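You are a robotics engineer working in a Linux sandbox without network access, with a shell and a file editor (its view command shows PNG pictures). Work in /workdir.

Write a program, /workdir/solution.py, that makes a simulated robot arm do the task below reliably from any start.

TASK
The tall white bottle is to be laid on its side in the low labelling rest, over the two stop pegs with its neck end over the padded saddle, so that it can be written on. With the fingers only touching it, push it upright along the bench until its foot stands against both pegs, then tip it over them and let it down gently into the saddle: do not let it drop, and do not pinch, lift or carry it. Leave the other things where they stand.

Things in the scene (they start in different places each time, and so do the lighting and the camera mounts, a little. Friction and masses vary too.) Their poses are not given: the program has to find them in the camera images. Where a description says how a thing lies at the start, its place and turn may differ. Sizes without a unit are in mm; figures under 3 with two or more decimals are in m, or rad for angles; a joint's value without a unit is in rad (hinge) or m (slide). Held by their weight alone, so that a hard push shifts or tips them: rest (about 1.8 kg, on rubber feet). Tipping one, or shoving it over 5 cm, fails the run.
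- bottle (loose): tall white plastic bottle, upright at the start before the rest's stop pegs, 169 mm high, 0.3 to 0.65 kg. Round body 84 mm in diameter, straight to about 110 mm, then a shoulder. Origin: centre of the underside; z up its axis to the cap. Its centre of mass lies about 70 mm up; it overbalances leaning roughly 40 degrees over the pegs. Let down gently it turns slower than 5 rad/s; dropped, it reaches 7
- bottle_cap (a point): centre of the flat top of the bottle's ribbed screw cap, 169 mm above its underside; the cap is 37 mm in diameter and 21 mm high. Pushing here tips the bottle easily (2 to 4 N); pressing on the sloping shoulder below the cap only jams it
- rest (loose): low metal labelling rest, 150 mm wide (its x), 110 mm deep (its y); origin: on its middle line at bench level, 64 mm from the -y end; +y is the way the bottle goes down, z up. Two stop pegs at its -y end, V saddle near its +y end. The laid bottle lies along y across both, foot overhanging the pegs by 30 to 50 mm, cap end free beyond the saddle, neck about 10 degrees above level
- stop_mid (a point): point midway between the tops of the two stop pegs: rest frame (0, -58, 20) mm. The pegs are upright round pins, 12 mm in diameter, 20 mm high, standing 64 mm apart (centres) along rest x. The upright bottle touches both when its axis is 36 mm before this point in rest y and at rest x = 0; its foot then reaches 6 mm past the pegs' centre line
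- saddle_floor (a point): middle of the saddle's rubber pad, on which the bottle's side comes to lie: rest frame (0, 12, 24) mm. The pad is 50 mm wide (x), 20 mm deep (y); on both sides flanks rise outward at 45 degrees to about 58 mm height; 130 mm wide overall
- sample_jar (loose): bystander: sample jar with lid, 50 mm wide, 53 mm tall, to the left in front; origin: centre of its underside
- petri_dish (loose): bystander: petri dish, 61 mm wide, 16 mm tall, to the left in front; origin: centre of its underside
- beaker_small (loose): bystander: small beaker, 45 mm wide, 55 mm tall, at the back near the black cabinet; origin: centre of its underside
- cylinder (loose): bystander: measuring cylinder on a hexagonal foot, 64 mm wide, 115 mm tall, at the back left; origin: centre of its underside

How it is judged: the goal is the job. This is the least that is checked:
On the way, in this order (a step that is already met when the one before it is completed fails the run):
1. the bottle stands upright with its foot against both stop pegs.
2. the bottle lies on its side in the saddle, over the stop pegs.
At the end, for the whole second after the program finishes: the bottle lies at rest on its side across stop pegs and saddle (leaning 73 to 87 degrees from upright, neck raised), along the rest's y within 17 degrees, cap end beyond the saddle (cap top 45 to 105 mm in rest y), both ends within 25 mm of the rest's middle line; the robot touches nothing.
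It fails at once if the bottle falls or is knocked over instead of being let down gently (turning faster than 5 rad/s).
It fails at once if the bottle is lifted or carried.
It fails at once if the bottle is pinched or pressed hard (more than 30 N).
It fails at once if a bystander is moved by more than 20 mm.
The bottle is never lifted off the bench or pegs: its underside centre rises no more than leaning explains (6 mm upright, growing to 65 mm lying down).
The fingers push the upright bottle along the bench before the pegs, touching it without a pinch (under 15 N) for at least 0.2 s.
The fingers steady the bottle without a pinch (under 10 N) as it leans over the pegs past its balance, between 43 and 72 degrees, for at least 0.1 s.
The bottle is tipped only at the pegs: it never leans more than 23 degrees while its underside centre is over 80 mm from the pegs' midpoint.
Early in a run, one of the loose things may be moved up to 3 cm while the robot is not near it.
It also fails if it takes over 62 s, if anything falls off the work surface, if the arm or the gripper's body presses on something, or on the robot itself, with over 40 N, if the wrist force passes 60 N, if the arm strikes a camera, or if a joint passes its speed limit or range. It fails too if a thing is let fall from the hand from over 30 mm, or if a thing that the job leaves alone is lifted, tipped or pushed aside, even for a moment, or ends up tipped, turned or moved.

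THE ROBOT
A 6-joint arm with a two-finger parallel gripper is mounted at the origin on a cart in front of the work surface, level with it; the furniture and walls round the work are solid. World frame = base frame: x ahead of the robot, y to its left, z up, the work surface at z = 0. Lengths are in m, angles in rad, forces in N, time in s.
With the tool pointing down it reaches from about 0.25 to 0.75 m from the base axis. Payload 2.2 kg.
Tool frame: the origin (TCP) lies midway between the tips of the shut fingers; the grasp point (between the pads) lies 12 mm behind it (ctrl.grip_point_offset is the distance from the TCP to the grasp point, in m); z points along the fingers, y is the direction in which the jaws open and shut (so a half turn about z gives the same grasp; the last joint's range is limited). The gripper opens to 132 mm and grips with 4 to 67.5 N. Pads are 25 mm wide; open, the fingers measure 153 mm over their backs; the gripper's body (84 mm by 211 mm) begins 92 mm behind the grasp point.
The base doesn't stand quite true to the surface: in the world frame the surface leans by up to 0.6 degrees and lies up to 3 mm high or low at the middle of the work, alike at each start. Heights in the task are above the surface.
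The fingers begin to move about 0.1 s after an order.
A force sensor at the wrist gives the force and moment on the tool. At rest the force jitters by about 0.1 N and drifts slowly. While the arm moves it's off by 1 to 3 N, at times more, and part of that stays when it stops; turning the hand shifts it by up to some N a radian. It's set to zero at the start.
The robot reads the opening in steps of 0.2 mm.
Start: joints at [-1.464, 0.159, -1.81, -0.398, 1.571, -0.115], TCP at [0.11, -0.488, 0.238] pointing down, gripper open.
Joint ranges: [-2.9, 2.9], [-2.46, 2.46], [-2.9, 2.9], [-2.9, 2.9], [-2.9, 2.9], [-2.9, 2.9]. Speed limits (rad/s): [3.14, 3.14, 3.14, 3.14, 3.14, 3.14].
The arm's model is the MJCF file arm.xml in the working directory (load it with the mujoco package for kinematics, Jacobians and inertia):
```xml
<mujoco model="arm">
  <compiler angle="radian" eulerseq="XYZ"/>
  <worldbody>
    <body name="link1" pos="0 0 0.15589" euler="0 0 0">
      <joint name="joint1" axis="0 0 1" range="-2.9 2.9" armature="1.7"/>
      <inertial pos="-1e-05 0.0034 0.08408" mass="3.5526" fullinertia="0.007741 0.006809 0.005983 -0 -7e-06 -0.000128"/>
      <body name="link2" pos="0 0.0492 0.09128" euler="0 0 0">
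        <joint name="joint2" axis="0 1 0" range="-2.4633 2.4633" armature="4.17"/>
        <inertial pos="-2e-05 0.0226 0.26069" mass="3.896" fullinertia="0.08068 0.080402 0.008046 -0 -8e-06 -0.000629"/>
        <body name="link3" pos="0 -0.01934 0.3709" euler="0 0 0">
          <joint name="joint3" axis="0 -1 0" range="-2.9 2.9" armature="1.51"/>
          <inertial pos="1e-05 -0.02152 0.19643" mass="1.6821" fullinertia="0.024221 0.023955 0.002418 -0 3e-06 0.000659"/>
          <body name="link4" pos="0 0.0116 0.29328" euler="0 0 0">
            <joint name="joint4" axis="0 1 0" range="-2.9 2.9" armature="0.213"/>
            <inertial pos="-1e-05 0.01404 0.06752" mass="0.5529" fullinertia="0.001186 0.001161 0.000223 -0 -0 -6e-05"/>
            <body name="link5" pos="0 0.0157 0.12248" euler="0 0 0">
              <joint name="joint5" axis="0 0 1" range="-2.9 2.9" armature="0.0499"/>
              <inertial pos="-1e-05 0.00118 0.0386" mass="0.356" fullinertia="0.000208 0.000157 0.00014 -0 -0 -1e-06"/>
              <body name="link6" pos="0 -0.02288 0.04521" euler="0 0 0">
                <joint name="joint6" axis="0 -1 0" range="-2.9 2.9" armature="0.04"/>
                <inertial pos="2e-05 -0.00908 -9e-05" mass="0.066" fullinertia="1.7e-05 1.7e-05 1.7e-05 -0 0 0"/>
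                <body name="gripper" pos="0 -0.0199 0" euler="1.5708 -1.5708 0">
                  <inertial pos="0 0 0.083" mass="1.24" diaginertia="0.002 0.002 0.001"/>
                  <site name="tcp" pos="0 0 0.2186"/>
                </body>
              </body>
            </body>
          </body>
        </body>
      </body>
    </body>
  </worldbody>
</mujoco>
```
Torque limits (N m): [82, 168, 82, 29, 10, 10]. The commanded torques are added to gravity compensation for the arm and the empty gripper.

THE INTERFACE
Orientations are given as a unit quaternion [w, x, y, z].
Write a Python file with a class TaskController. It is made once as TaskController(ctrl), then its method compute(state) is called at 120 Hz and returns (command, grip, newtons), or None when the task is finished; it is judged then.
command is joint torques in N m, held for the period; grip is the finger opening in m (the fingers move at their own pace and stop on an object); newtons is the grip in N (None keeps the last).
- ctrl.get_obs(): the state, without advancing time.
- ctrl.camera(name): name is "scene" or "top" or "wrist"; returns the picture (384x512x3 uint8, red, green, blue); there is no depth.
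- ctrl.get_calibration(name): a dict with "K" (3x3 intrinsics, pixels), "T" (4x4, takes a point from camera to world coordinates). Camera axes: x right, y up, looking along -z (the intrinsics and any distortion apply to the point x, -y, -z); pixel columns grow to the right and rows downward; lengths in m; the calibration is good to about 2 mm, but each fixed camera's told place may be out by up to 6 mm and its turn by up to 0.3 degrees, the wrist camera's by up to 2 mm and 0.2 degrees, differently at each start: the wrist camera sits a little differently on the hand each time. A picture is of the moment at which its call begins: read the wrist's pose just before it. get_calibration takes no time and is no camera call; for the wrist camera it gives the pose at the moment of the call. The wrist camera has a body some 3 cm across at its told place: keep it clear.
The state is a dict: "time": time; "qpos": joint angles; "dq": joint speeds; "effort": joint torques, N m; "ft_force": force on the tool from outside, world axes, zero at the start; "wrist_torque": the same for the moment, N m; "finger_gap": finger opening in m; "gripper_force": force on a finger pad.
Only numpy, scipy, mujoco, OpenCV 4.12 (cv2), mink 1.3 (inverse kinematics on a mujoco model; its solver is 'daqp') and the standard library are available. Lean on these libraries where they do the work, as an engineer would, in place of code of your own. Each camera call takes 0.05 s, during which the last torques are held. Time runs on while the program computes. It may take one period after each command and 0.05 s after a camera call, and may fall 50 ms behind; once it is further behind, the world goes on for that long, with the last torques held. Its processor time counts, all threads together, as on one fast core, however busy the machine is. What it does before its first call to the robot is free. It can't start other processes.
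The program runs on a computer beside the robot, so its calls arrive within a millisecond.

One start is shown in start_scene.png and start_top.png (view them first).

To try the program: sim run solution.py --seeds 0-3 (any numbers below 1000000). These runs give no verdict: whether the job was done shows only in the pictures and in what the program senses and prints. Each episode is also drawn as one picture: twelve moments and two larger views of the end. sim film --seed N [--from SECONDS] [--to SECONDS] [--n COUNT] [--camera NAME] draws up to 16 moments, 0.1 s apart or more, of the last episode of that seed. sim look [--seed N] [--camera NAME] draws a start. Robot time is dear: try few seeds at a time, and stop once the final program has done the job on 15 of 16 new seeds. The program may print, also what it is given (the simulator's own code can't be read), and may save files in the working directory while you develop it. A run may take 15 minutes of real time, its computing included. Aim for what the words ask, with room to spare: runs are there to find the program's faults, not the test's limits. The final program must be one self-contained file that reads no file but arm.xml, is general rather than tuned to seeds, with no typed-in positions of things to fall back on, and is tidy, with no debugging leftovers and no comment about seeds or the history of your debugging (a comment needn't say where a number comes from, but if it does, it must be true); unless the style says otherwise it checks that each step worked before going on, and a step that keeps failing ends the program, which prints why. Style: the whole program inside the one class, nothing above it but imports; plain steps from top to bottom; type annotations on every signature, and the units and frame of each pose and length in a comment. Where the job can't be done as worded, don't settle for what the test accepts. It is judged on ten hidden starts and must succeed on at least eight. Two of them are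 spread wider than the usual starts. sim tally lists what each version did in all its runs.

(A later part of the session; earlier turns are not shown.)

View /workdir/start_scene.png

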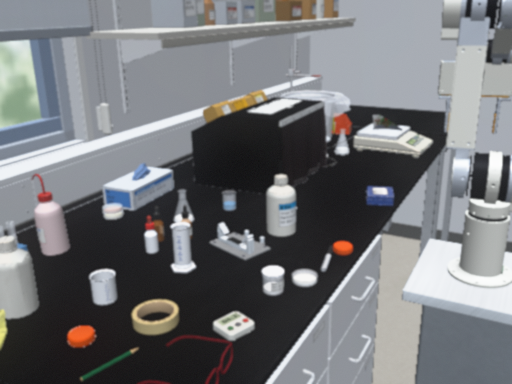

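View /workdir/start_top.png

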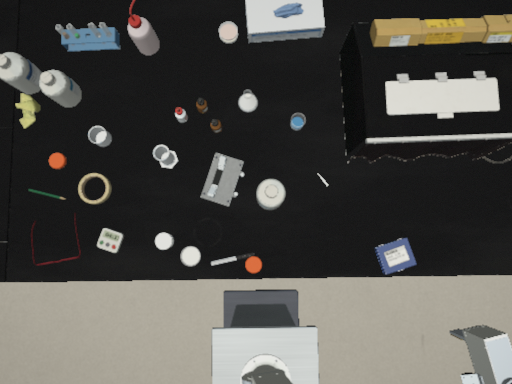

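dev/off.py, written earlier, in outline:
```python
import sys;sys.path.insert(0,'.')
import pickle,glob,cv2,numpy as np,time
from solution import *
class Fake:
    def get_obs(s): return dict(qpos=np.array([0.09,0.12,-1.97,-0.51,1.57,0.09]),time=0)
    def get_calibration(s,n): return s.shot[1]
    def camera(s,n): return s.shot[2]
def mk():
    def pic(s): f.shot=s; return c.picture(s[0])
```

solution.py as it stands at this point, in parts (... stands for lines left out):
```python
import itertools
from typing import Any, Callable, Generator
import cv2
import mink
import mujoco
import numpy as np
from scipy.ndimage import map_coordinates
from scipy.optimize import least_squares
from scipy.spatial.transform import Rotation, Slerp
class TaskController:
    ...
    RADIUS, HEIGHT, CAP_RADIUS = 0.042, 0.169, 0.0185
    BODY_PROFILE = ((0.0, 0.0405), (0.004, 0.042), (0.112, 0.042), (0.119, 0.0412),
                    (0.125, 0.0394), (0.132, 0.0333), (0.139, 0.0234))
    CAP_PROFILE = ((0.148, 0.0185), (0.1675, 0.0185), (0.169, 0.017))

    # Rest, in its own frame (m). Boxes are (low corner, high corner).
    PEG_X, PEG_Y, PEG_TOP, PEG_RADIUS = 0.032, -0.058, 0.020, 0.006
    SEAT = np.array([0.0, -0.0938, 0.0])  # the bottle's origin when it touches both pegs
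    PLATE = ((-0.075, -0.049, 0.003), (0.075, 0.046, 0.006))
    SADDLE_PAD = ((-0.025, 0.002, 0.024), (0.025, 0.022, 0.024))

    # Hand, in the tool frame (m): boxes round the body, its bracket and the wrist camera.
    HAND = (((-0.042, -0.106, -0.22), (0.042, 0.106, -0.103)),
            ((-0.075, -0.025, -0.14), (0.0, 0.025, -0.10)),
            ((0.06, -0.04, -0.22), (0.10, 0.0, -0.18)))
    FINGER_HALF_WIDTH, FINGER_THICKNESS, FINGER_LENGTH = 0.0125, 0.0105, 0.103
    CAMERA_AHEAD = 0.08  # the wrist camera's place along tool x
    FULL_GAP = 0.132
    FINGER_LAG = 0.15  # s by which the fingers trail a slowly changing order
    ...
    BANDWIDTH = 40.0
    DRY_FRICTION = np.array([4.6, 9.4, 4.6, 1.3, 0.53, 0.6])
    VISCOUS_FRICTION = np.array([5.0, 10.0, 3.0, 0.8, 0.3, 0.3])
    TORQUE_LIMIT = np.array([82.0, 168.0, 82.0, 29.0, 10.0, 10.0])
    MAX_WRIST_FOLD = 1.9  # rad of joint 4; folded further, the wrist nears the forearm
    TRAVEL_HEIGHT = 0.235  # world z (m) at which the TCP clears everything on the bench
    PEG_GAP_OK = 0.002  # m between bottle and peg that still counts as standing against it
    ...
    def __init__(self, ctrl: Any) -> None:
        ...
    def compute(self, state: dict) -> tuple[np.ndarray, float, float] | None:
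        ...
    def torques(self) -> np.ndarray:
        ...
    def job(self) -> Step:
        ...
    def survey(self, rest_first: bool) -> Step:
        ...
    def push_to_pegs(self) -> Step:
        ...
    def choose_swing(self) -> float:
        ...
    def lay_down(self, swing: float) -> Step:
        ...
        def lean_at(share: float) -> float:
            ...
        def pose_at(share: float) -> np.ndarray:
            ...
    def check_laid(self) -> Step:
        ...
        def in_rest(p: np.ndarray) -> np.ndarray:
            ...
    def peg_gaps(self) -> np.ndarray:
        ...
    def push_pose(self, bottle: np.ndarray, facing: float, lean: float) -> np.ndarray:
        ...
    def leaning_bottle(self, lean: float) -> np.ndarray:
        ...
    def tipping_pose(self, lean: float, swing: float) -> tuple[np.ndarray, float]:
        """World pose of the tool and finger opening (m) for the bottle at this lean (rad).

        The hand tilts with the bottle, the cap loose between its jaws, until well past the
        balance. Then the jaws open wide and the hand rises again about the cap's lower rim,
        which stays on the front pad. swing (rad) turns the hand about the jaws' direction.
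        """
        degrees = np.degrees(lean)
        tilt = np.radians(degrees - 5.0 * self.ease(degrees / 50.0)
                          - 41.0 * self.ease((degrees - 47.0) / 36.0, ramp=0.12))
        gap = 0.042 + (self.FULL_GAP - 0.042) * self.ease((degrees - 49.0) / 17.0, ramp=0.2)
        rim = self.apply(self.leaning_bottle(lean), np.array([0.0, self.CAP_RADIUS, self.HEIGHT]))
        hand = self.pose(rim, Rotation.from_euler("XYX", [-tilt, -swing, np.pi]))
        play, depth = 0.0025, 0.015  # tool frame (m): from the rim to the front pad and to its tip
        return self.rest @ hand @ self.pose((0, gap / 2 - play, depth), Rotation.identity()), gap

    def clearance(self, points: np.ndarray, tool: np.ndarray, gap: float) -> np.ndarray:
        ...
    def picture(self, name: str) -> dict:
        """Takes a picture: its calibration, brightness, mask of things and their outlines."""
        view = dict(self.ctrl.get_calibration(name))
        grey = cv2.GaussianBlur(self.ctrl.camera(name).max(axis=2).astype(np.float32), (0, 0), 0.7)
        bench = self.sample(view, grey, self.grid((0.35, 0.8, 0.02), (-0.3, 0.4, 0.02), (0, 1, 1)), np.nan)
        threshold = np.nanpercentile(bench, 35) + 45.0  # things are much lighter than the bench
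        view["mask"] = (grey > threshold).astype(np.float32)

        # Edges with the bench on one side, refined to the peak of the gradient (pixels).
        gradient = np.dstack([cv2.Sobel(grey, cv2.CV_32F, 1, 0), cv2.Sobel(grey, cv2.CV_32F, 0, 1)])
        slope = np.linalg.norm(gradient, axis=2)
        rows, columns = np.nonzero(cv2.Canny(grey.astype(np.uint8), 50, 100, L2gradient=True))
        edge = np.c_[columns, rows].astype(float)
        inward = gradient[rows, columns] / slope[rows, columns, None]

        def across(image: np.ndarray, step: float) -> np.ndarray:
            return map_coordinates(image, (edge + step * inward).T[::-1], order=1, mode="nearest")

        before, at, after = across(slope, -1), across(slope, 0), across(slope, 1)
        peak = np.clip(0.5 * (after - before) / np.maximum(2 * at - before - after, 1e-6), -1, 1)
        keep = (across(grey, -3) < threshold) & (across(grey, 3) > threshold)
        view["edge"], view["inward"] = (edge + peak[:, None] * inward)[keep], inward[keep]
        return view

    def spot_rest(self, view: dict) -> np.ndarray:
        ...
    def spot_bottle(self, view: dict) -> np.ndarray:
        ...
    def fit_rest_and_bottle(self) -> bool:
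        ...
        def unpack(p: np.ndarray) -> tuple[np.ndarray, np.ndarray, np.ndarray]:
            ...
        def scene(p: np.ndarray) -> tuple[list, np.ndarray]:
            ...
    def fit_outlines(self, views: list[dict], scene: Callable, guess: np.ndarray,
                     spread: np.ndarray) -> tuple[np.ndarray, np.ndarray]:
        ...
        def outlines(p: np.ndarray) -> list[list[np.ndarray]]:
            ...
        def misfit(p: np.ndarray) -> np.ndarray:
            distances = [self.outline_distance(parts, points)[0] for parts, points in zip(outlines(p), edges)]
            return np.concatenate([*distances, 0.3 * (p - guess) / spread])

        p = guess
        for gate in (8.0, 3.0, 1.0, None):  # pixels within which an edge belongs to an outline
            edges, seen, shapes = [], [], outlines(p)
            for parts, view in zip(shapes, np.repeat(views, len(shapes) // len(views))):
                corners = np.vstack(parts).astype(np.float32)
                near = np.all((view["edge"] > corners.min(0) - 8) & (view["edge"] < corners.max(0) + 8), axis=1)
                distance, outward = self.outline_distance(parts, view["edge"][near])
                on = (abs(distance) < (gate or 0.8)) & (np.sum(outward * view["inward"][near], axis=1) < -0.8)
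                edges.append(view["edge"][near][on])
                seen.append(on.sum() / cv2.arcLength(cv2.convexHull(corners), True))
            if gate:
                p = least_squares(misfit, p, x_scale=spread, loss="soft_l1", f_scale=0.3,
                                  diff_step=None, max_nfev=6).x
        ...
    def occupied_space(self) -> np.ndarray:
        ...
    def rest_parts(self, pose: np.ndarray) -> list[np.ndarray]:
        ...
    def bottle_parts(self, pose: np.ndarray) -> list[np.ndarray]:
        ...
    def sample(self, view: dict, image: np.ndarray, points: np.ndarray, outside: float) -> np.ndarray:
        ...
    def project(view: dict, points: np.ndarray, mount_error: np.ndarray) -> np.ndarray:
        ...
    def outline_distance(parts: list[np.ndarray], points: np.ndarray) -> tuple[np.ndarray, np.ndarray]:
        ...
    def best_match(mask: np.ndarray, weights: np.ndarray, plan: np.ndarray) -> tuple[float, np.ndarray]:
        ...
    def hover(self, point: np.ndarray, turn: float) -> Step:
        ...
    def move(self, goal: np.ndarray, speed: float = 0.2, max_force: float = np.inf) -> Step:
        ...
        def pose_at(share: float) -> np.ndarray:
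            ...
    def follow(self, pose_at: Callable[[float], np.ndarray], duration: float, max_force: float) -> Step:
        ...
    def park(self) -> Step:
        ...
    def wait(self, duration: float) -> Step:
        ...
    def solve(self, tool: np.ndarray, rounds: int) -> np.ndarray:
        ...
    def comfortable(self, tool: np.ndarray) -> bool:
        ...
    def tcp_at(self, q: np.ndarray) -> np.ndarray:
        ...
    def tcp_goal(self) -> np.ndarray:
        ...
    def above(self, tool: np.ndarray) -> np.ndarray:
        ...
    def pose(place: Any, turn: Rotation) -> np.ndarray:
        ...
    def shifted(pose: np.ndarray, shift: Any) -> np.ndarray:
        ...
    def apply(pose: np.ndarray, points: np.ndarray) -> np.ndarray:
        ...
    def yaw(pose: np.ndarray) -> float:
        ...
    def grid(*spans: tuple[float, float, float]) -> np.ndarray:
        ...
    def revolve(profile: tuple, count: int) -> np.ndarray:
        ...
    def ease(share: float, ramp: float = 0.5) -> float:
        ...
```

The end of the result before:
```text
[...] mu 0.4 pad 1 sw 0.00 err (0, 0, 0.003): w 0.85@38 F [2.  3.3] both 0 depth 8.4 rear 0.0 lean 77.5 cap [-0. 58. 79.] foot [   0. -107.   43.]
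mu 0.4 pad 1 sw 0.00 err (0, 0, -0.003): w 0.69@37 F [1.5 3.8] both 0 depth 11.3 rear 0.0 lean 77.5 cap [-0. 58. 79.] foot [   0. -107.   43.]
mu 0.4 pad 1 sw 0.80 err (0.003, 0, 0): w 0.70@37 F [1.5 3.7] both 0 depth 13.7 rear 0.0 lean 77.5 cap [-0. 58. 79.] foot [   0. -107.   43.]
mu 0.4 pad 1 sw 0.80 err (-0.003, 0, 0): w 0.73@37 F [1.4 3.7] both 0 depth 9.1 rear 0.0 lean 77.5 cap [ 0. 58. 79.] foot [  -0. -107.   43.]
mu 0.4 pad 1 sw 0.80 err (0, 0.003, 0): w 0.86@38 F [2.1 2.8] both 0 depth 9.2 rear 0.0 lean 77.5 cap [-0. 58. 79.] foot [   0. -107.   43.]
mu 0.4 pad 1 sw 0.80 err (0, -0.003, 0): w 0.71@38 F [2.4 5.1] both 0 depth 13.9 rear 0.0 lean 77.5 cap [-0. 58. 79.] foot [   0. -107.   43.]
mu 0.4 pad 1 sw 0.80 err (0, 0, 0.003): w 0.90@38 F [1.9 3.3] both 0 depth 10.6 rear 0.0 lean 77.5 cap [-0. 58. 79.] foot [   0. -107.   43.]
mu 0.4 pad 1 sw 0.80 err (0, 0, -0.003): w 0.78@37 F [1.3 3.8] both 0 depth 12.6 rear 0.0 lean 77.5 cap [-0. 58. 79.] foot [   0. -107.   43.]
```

```bash
cd /workdir; python - <<'E'
s=open('solution.py').read()
s=s.replace("PLATE = ((-0.075, -0.049, 0.003), (0.075, 0.046, 0.006))","PLATE = ((-0.075, -0.049, 0.003), (0.075, 0.045, 0.0055))")
s=s.replace('''        keep = (across(grey, -3)''','''        peak += 0.35  # blur makes light things look this much bigger
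        keep = (across(grey, -3)''')
s=s.replace("play, depth = 0.0025, 0.015","play, depth = 0.0025, 0.016")
s=s.replace("diff_step=None, max_nfev=6","max_nfev=6")
open('solution.py','w').write(s)
E
cat > dev/tail.py <<'E'

import pickle, time as _t
Base = TaskController
class TaskController(Base):
    PICS = __PICS__
    def __init__(s, ctrl):
        s.shots=[]; s.log=[]; s.ev=[]; s.phase='start'; s.lastpic=0; s.fits=[]
        class Spy:
            def get_obs(_): return ctrl.get_obs()
            def get_calibration(_,n): return ctrl.get_calibration(n)
            def camera(_,n):
                o=ctrl.get_obs(); cal=ctrl.get_calibration(n); im=ctrl.camera(n); s.shots.append((n,cal,im,o,s.phase)); return im
        np.set_printoptions(precision=4,suppress=True,linewidth=150)
        super().__init__(Spy())
    def say(s,*a): print(f"[{s.state['time']:.1f}]",*a)
    def fit_outlines(s,*a):
        p,seen=super().fit_outlines(*a); s.say('fit',p,seen.round(2)); s.fits.append((s.phase,p)); return p,seen
    def push_to_pegs(s):
        s.phase='push'; s.say('push from',s.apply(np.linalg.inv(s.rest),s.bottle)-s.SEAT); yield from super().push_to_pegs(); s.phase='survey'; s.say('pushed',s.lastpush)
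    def push_pose(s,b,f,l):
        s.lastpush=np.degrees([f,l]).round(); return super().push_pose(b,f,l)
    def move(s,goal,speed=0.2,max_force=np.inf):
        r=yield from super().move(goal,speed,max_force)
        if speed==0.005: s.say('creep ended',r,'short by',np.linalg.norm(goal[:3,3]-s.tcp_goal()[:3,3]).round(4))
        return r
    def occupied_space(s):
        s.occ=super().occupied_space(); return s.occ
    def lay_down(s,swing):
        s.swing=swing; P,g=s.tipping_pose(np.radians(80),swing)
        s.phase='tip'; s.say('swing',np.degrees(swing),'voxels',len(s.occ),'room',s.clearance(s.occ,P,g).min(initial=1).round(4)); yield from super().lay_down(swing); s.phase='check'
    def compute(s,st):
        r=super().compute(st)
        s.log.append(np.r_[st['time'],s.q_goal,st['qpos'],st['ft_force'],st['finger_gap'],s.gap,st['gripper_force'],{'push':1,'tip':2}.get(s.phase,0),st['dq']])
        if r is None:
            pickle.dump(dict(shots=s.shots,log=np.array(s.log),rest=s.rest,me=s.mount_error,fits=s.fits,occ=getattr(s,'occ',None),swing=getattr(s,'swing',0)),open(f"data/r_{s.rest[0,3]*1e3:.0f}_{s.rest[1,3]*1e3:.0f}.pkl",'wb')); print(f"saved r_{s.rest[0,3]*1e3:.0f}_{s.rest[1,3]*1e3:.0f}")
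        elif s.PICS and s.phase=='tip' and st['time']>s.lastpic+s.PICS:
            s.lastpic=st['time']; s.ctrl.camera('wrist')
        return r
E
cat > dev/mk.sh <<'E'
#!/bin/bash
(cat solution.py; sed "s/__PICS__/${1:-0}/" dev/tail.py) > dev/logged.py
E
chmod +x dev/mk.sh; dev/mk.sh 0.6; time sim run dev/logged.py --seeds 0
```

```text
seed 0: ran (40.31 s, 0.41 s of it while the program computed)
  peaks (forces smoothed over 0.04 s; joint_speed as a share of its limit): {'wrist_N': 5.75, 'joint_speed': 0.7}
  printed:
    [6.2] fit [ 0.5165  0.1772  0.0013 -0.3902  0.467   0.0242  0.0003  0.0002] [1.03 1.14 0.95 1.19 0.47 1.17]
    [6.2] push from [ 0.0124 -0.0665  0.    ]
    [13.4] creep ended False short by 0.0015
    [15.7] pushed [-17.   9.]
    [19.2] fit [ 0.5165  0.1767  0.0012 -0.3899  0.4794  0.0897  0.0004  0.0003] [0.8  0.86 0.81 0.87 0.91 0.95]
    Pushed: gaps to the pegs -0.2 and 1.5 mm.
    [19.2] swing 0.0 voxels 4079 room 0.0456
    [38.9] fit [ 0.0007 -0.1053  0.0406  0.0147  1.3104] [0.67 0.62]
    Done: the bottle lies in the saddle, lean 75.1 deg, cap at rest y 58 mm, foot 1 and cap -2 mm off the middle line.
    saved r_517_177
seed 0 drawn, picture: /workdir/pics/film_3_0.png
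1 run

real	0m45.539s
user	0m0.031s
sys	0m0.000s
```

View /workdir/pics/film_3_0.png

```bash
cd /workdir; cat > dev/ana.py <<'E'
from off import *
def plot(series,size=(1500,260)):
    out=[]
    for name,t,Y in series:
        im=np.full((size[1],size[0],3),255,np.uint8);lo,hi=Y.min(),Y.max()
        for k in range(int(t[0])+1,int(t[-1])+1):
            x=int((k-t[0])/(t[-1]-t[0])*size[0]);cv2.line(im,(x,0),(x,size[1]),(225,225,225));cv2.putText(im,str(k),(x,size[1]-3),0,.4,(0,0,0))
        y0=int((hi)/(hi-lo)*(size[1]-20))+10;cv2.line(im,(0,y0),(size[0],y0),(180,180,180))
        for j,col in zip(range(Y.shape[1]),[(0,0,255),(0,160,0),(255,0,0)]):
            cv2.polylines(im,[np.c_[(t-t[0])/(t[-1]-t[0])*size[0],(hi-Y[:,j])/(hi-lo)*(size[1]-20)+10].astype(np.int32)],False,col)
        cv2.putText(im,f'{name} [{lo:.2f},{hi:.2f}]',(5,15),0,.55,(0,0,0));out.append(im)
    return np.vstack(out)
if __name__=='__main__':
    D=pickle.load(open(f'data/{sys.argv[1]}.pkl','rb'));c,pic=mk();c.rest=D['rest'];c.mount_error=D['me'];L=D['log'];R=c.rest[:3,:3]
    L=L[L[:,0]>6];t=L[:,0]
    G=np.array([c.tcp_at(q)[:3,3] for q in L[:,1:7]]);A=np.array([c.tcp_at(q)[:3,3] for q in L[:,7:13]])
    cv2.imwrite('m.png',plot([('force rest',t,L[:,13:16]@R),('err mm',t,(G-A)@R*1e3),('tcp',t,(A-c.rest[:3,3])@R*1e3),('gap',t,L[:,16:18]*1e3),('gripforce',t,L[:,18:19]+1e-3*t[:,None])]))
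    S=[s for s in D['shots'] if s[4]=='tip'];ims=[];lean=0
    for s in S:
        T=c.tcp_at(s[3]['qpos']);v=pic(s)
        ls=np.radians(np.arange(0,80.1,.5));k=np.argmin([np.linalg.norm(c.tipping_pose(l,D['swing'])[0][:3,3]-T[:3,3]) for l in ls])
        if np.linalg.norm(c.tipping_pose(ls[k],D['swing'])[0][:3,3]-T[:3,3])<0.004: lean=min(ls[k],1.35)
        ir=lambda p:c.pose(p[:3],Rotation.from_euler('ZX',[p[3],-p[4]]))
        g=np.r_[c.leaning_bottle(lean)[:3,3],0,lean]
        im=s[2][...,::-1].copy();im=cv2.resize(im[60:330,120:420],None,fx=1.25,fy=1.25)
        for part in c.bottle_parts(c.rest@ir(g)):
            uv=((c.project(v,part,c.mount_error)-[120,60]+.5)*1.25).astype(np.int32);cv2.polylines(im,[cv2.convexHull(uv)],True,(0,0,255))
        cv2.putText(im,f"{s[3]['time']:.1f} {np.degrees(lean):.0f}",(5,20),0,.6,(0,255,255),2);ims.append(im)
    if ims:
        ims=ims[3:23];ims+=[ims[0]*0]*(-len(ims)%5);cv2.imwrite('m2.png',np.vstack([np.hstack(ims[i:i+5]) for i in range(0,len(ims),5)]))
E
python dev/ana.py r_517_177
```

View /workdir/m.png

View /workdir/m2.png

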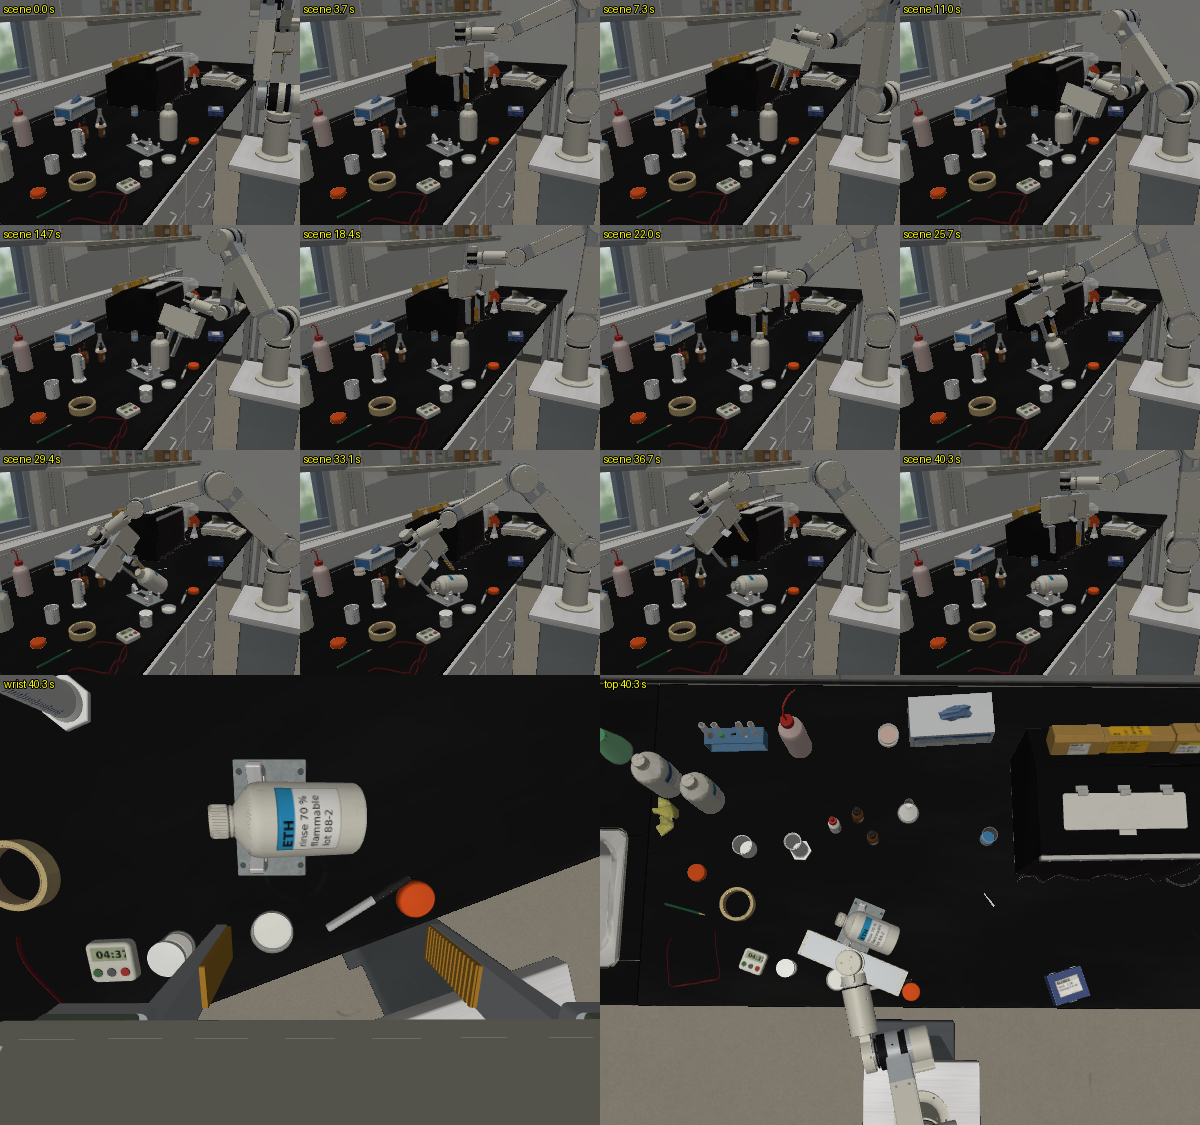

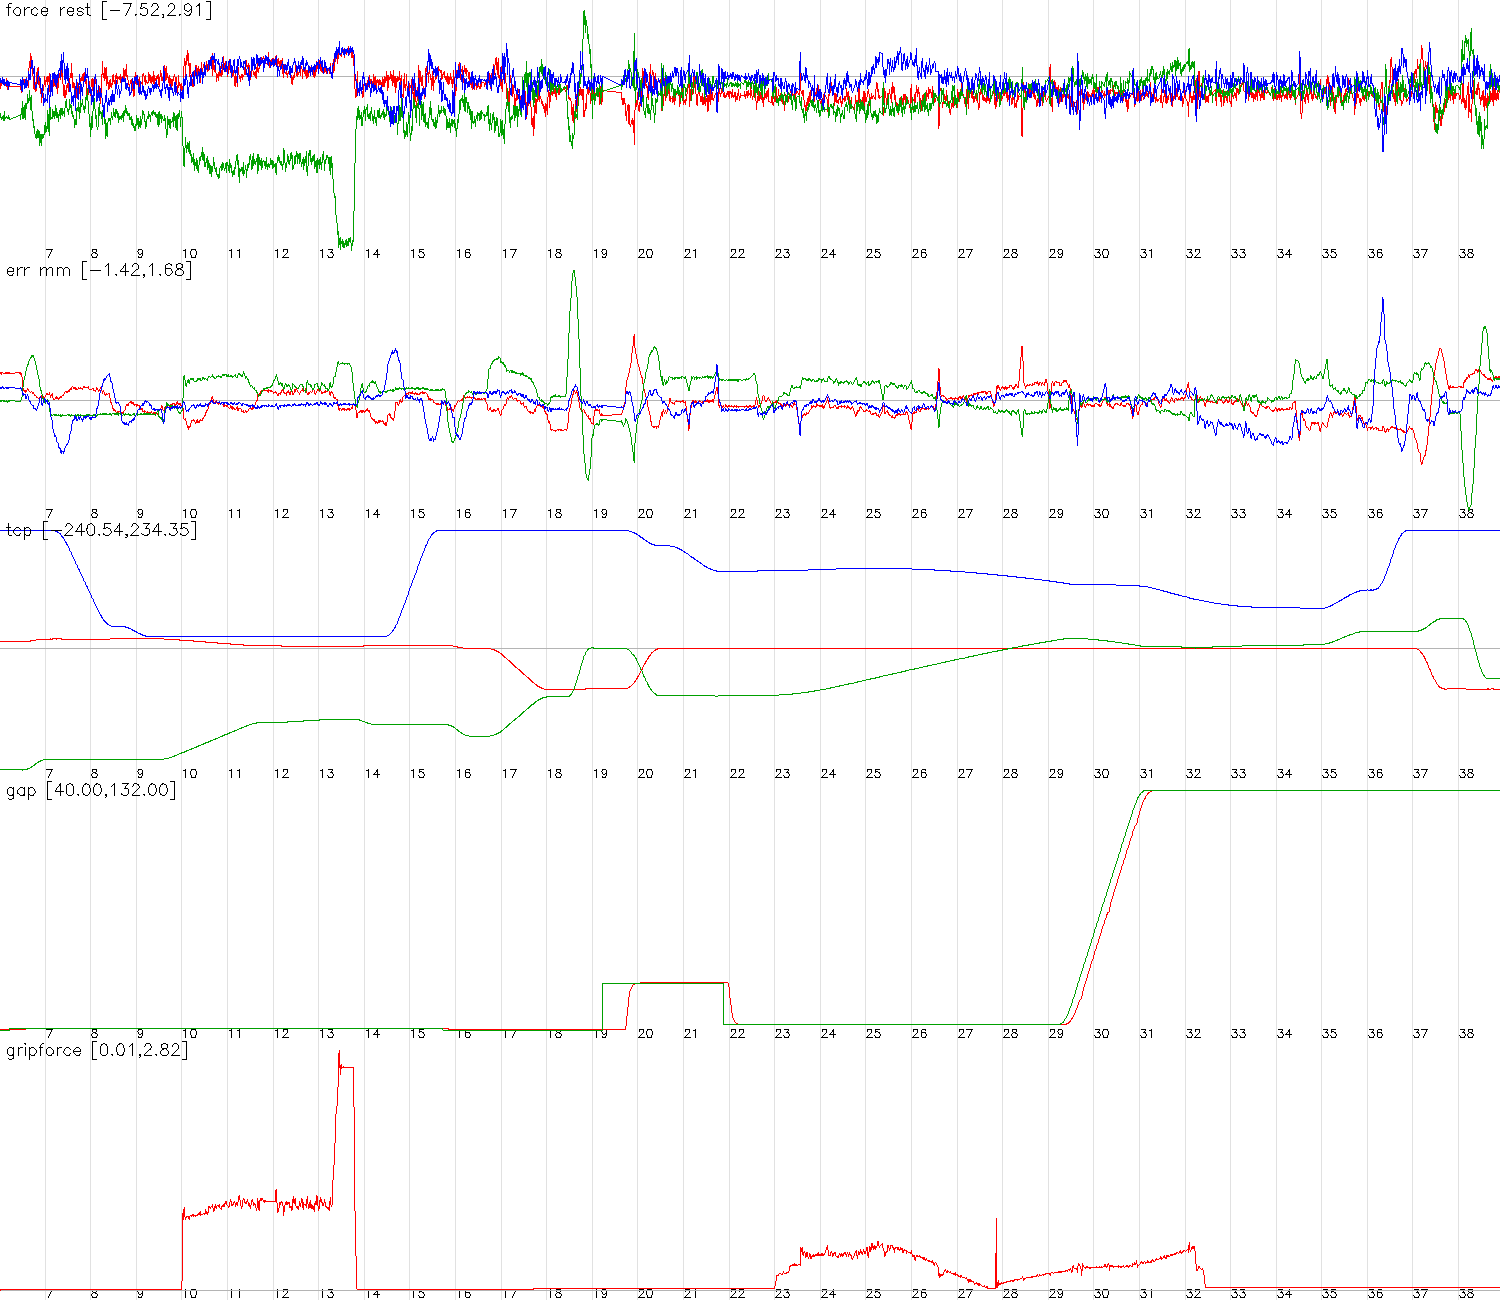

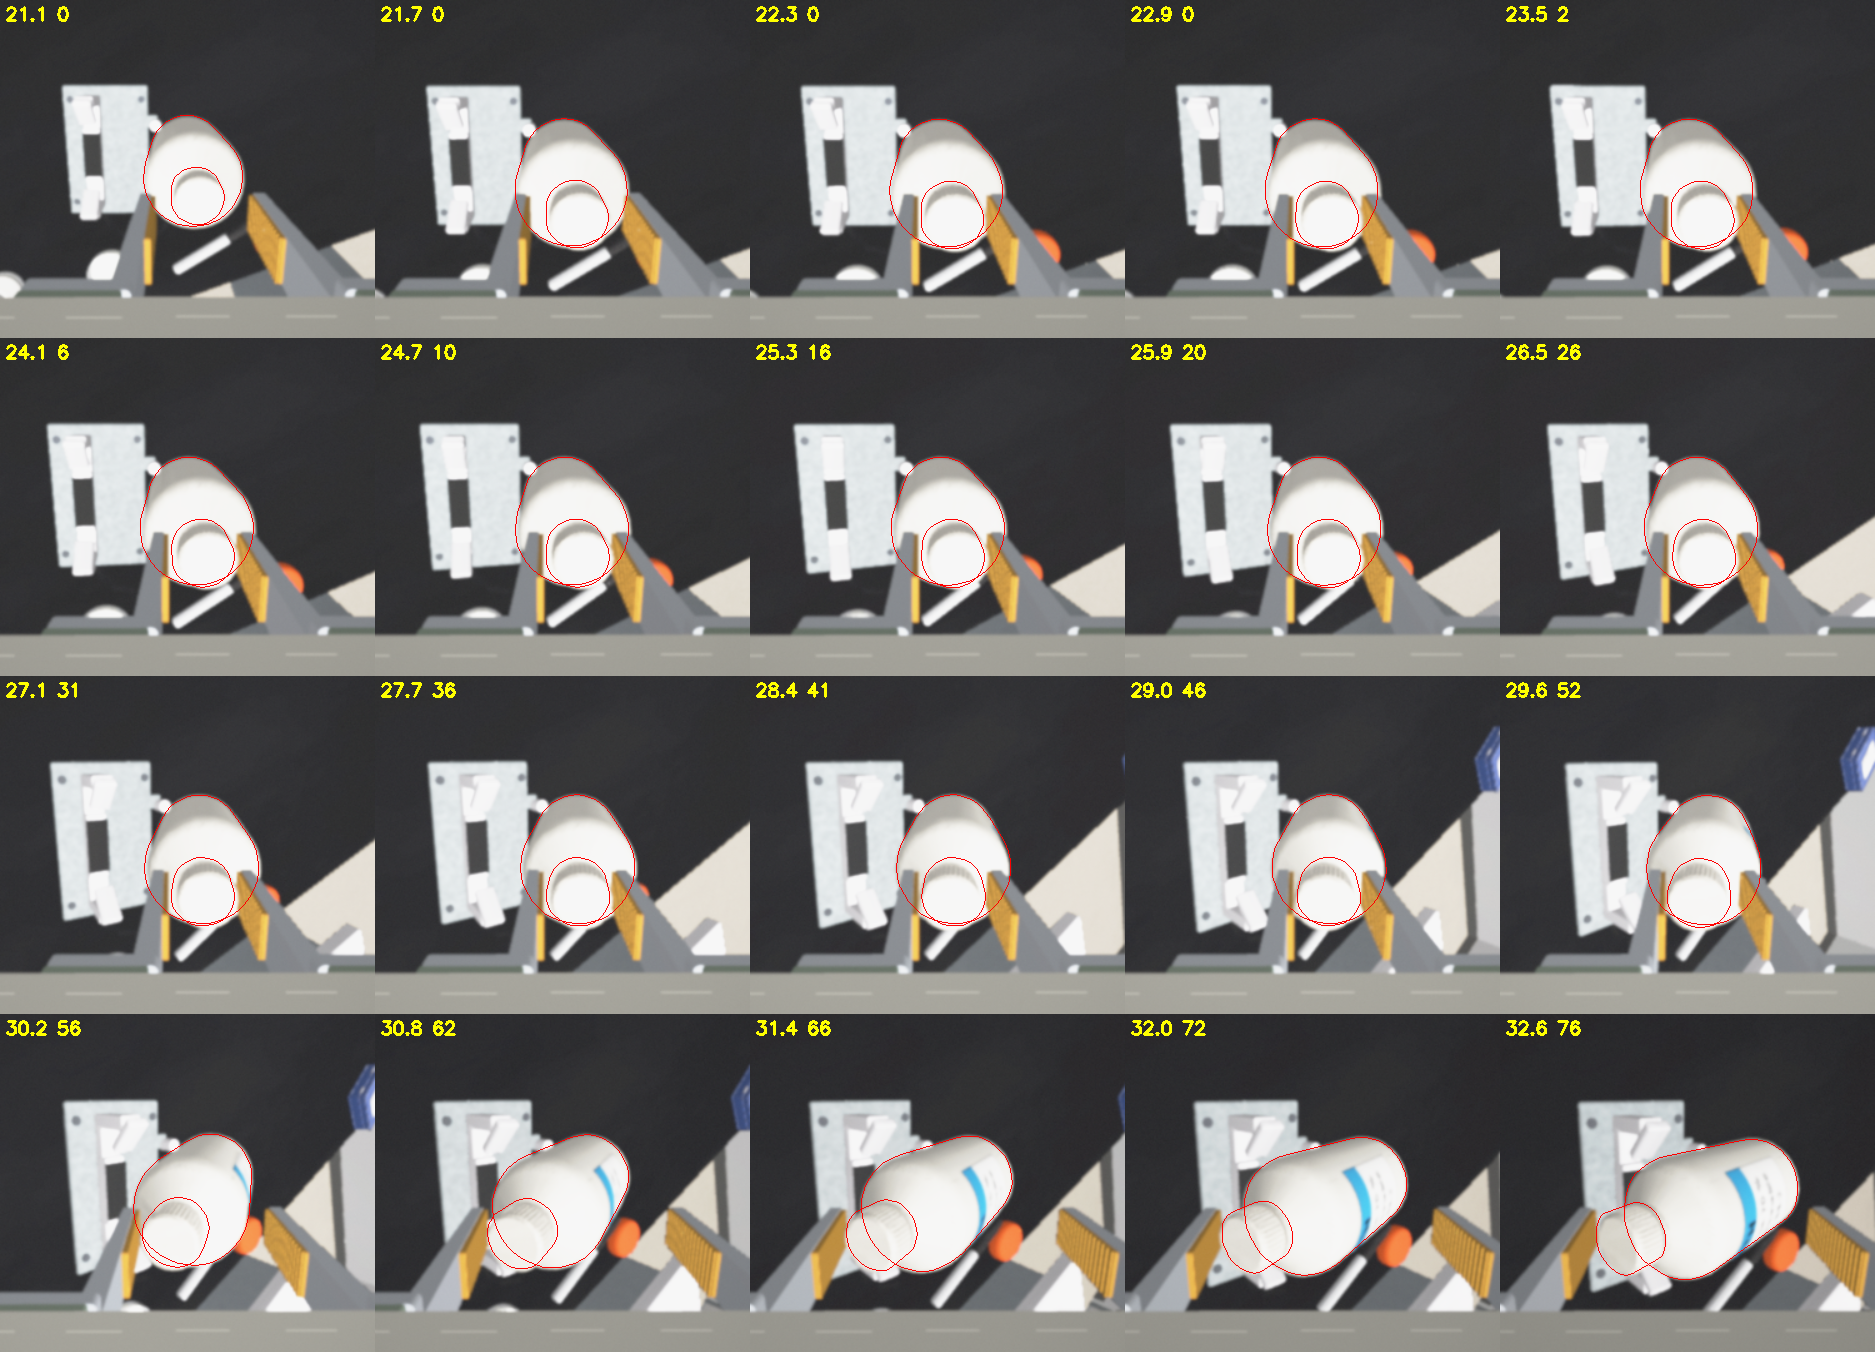

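```bash
cd /workdir; cat > dev/fin.py <<'E'
from off import *
D=pickle.load(open(f'data/{sys.argv[1]}.pkl','rb'));c,pic=mk();c.rest=D['rest'];c.mount_error=D['me']
S=[s for s in D['shots'] if s[3]['time']>float(sys.argv[2])]
ir=lambda p:c.pose(p[:3],Rotation.from_euler('ZX',[p[3],-p[4]]))
def f(S):
    g=np.r_[c.leaning_bottle(1.36)[:3,3],0,1.36];V=[pic(s) for s in S]
    for k in range(2): g,seen=c.fit_outlines(V,lambda p:([c.bottle_parts(c.rest@ir(p))],c.mount_error),g,np.array([.01,.02,.005,.1,.05]))
    a=np.array([0,np.sin(g[4]),np.cos(g[4])]);n=np.array([0,a[2],-a[1]]);P=np.array([0,-.058,.02])-g[:3]
    print(g[:3]*1e3,np.degrees(g[3:]),'s',P@a*1e3,'standoff',P@n*1e3,'pad',(np.array([0,.002,.024])-g[:3])@n*1e3,'rim z',g[2]*1e3-42*a[1],seen.round(2));return g
for s in S: print(round(s[3]['time'],1),end=' ');f([s])
g=f(S)
ims=[]
for s in (S[0],S[-3],S[-2],S[-1]):
    v=pic(s);uv=c.project(v,c.apply(c.rest,np.array([[0,-.03,.05]])),c.mount_error)[0].astype(int)-[100,75];uv=np.maximum(uv,0)
    im=cv2.resize(s[2][uv[1]:uv[1]+150,uv[0]:uv[0]+200,::-1],None,fx=4,fy=4,interpolation=cv2.INTER_CUBIC)
    for part in c.bottle_parts(c.rest@ir(g))+c.rest_parts(c.rest):
        cv2.polylines(im,[cv2.convexHull(((c.project(v,part,c.mount_error)-uv+.5)*4).astype(np.int32))],True,(0,0,255))
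    ims.append(im)
cv2.imwrite('m.png',np.vstack([np.hstack(ims[:2]),np.hstack(ims[2:])]))
E
python dev/fin.py r_517_177 32.5; sim film --seed 0 --from 31.6 --to 33.1 --n 16
```

View /workdir/m.png

```text
32.6 [   0.3611 -105.59     42.5723] [ 0.1203 75.5096] s 40.428156490289226 standoff 33.7621031963863 pad 44.90241616660248 rim z 1.9083077708674594 [0.67]
33.2 [   0.4202 -105.694    42.519 ] [ 0.2077 75.5655] s 40.57509147424753 standoff 33.69701519811323 pad 44.77971197565657 rim z 1.844807249708218 [0.64]
33.8 [   0.385  -105.6657   42.5677] [ 0.1798 75.5812] s 40.5447940025626 standoff 33.72600054232479 pad 44.79248811467099 rim z 1.8906332830311214 [0.6]
34.4 [   0.4091 -105.7573   42.5254] [ 0.2186 75.5984] s 40.65410860424351 standoff 33.695598433465044 pad 44.744314215330824 rim z 1.845185997645551 [0.59]
35.0 [   0.4608 -105.6327   42.6149] [ 0.1833 75.5733] s 40.49637585482729 standoff 33.76903128431149 pad 44.843631678310665 rim z 1.9392631683215953 [0.59]
35.6 [   2.9076 -103.6163   46.473 ] [ 6.9409 82.945 ] s 42.019437902310216 standoff 31.875191389531413 pad 35.274773575985755 rim z 4.7909532543367845 [0.57]
36.3 [   2.6855 -104.4582   46.2688] [ 6.9506 83.438 ] s 43.15192872939225 standoff 31.40588780064657 pad 34.28878520513522 rim z 4.543966957173851 [0.57]
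36.9 [   0.6138 -104.8233   43.6258] [ 1.4441 77.6578] s 40.69110145329308 standoff 33.088276572015296 pad 42.00571123544957 rim z 2.5965253428990778 [0.58]
38.0 [   0.7544 -106.3082   39.6336] [ 0.8022 75.6565] s 41.93841684536199 standoff 30.989278449832618 pad 41.97809625957215 rim z -1.0571258781862767 [0.68]
38.9 [   0.6363 -104.7219   40.127 ] [ 0.8466 74.2779] s 39.52007432097562 standoff 32.034280379162915 pad 44.44219666462114 rim z -0.30167511100263056 [0.62]
[   0.4495 -105.6943   42.5678] [ 0.4449 75.794 ] s 40.69743731264063 standoff 33.58230842083132 pad 44.429171792694184 rim z 1.8522059337197732 [0.67 0.63 0.6  0.59 0.58 0.69 0.67 0.54 0.63 0.58]
picture: /workdir/pics/part_0_0.png
```

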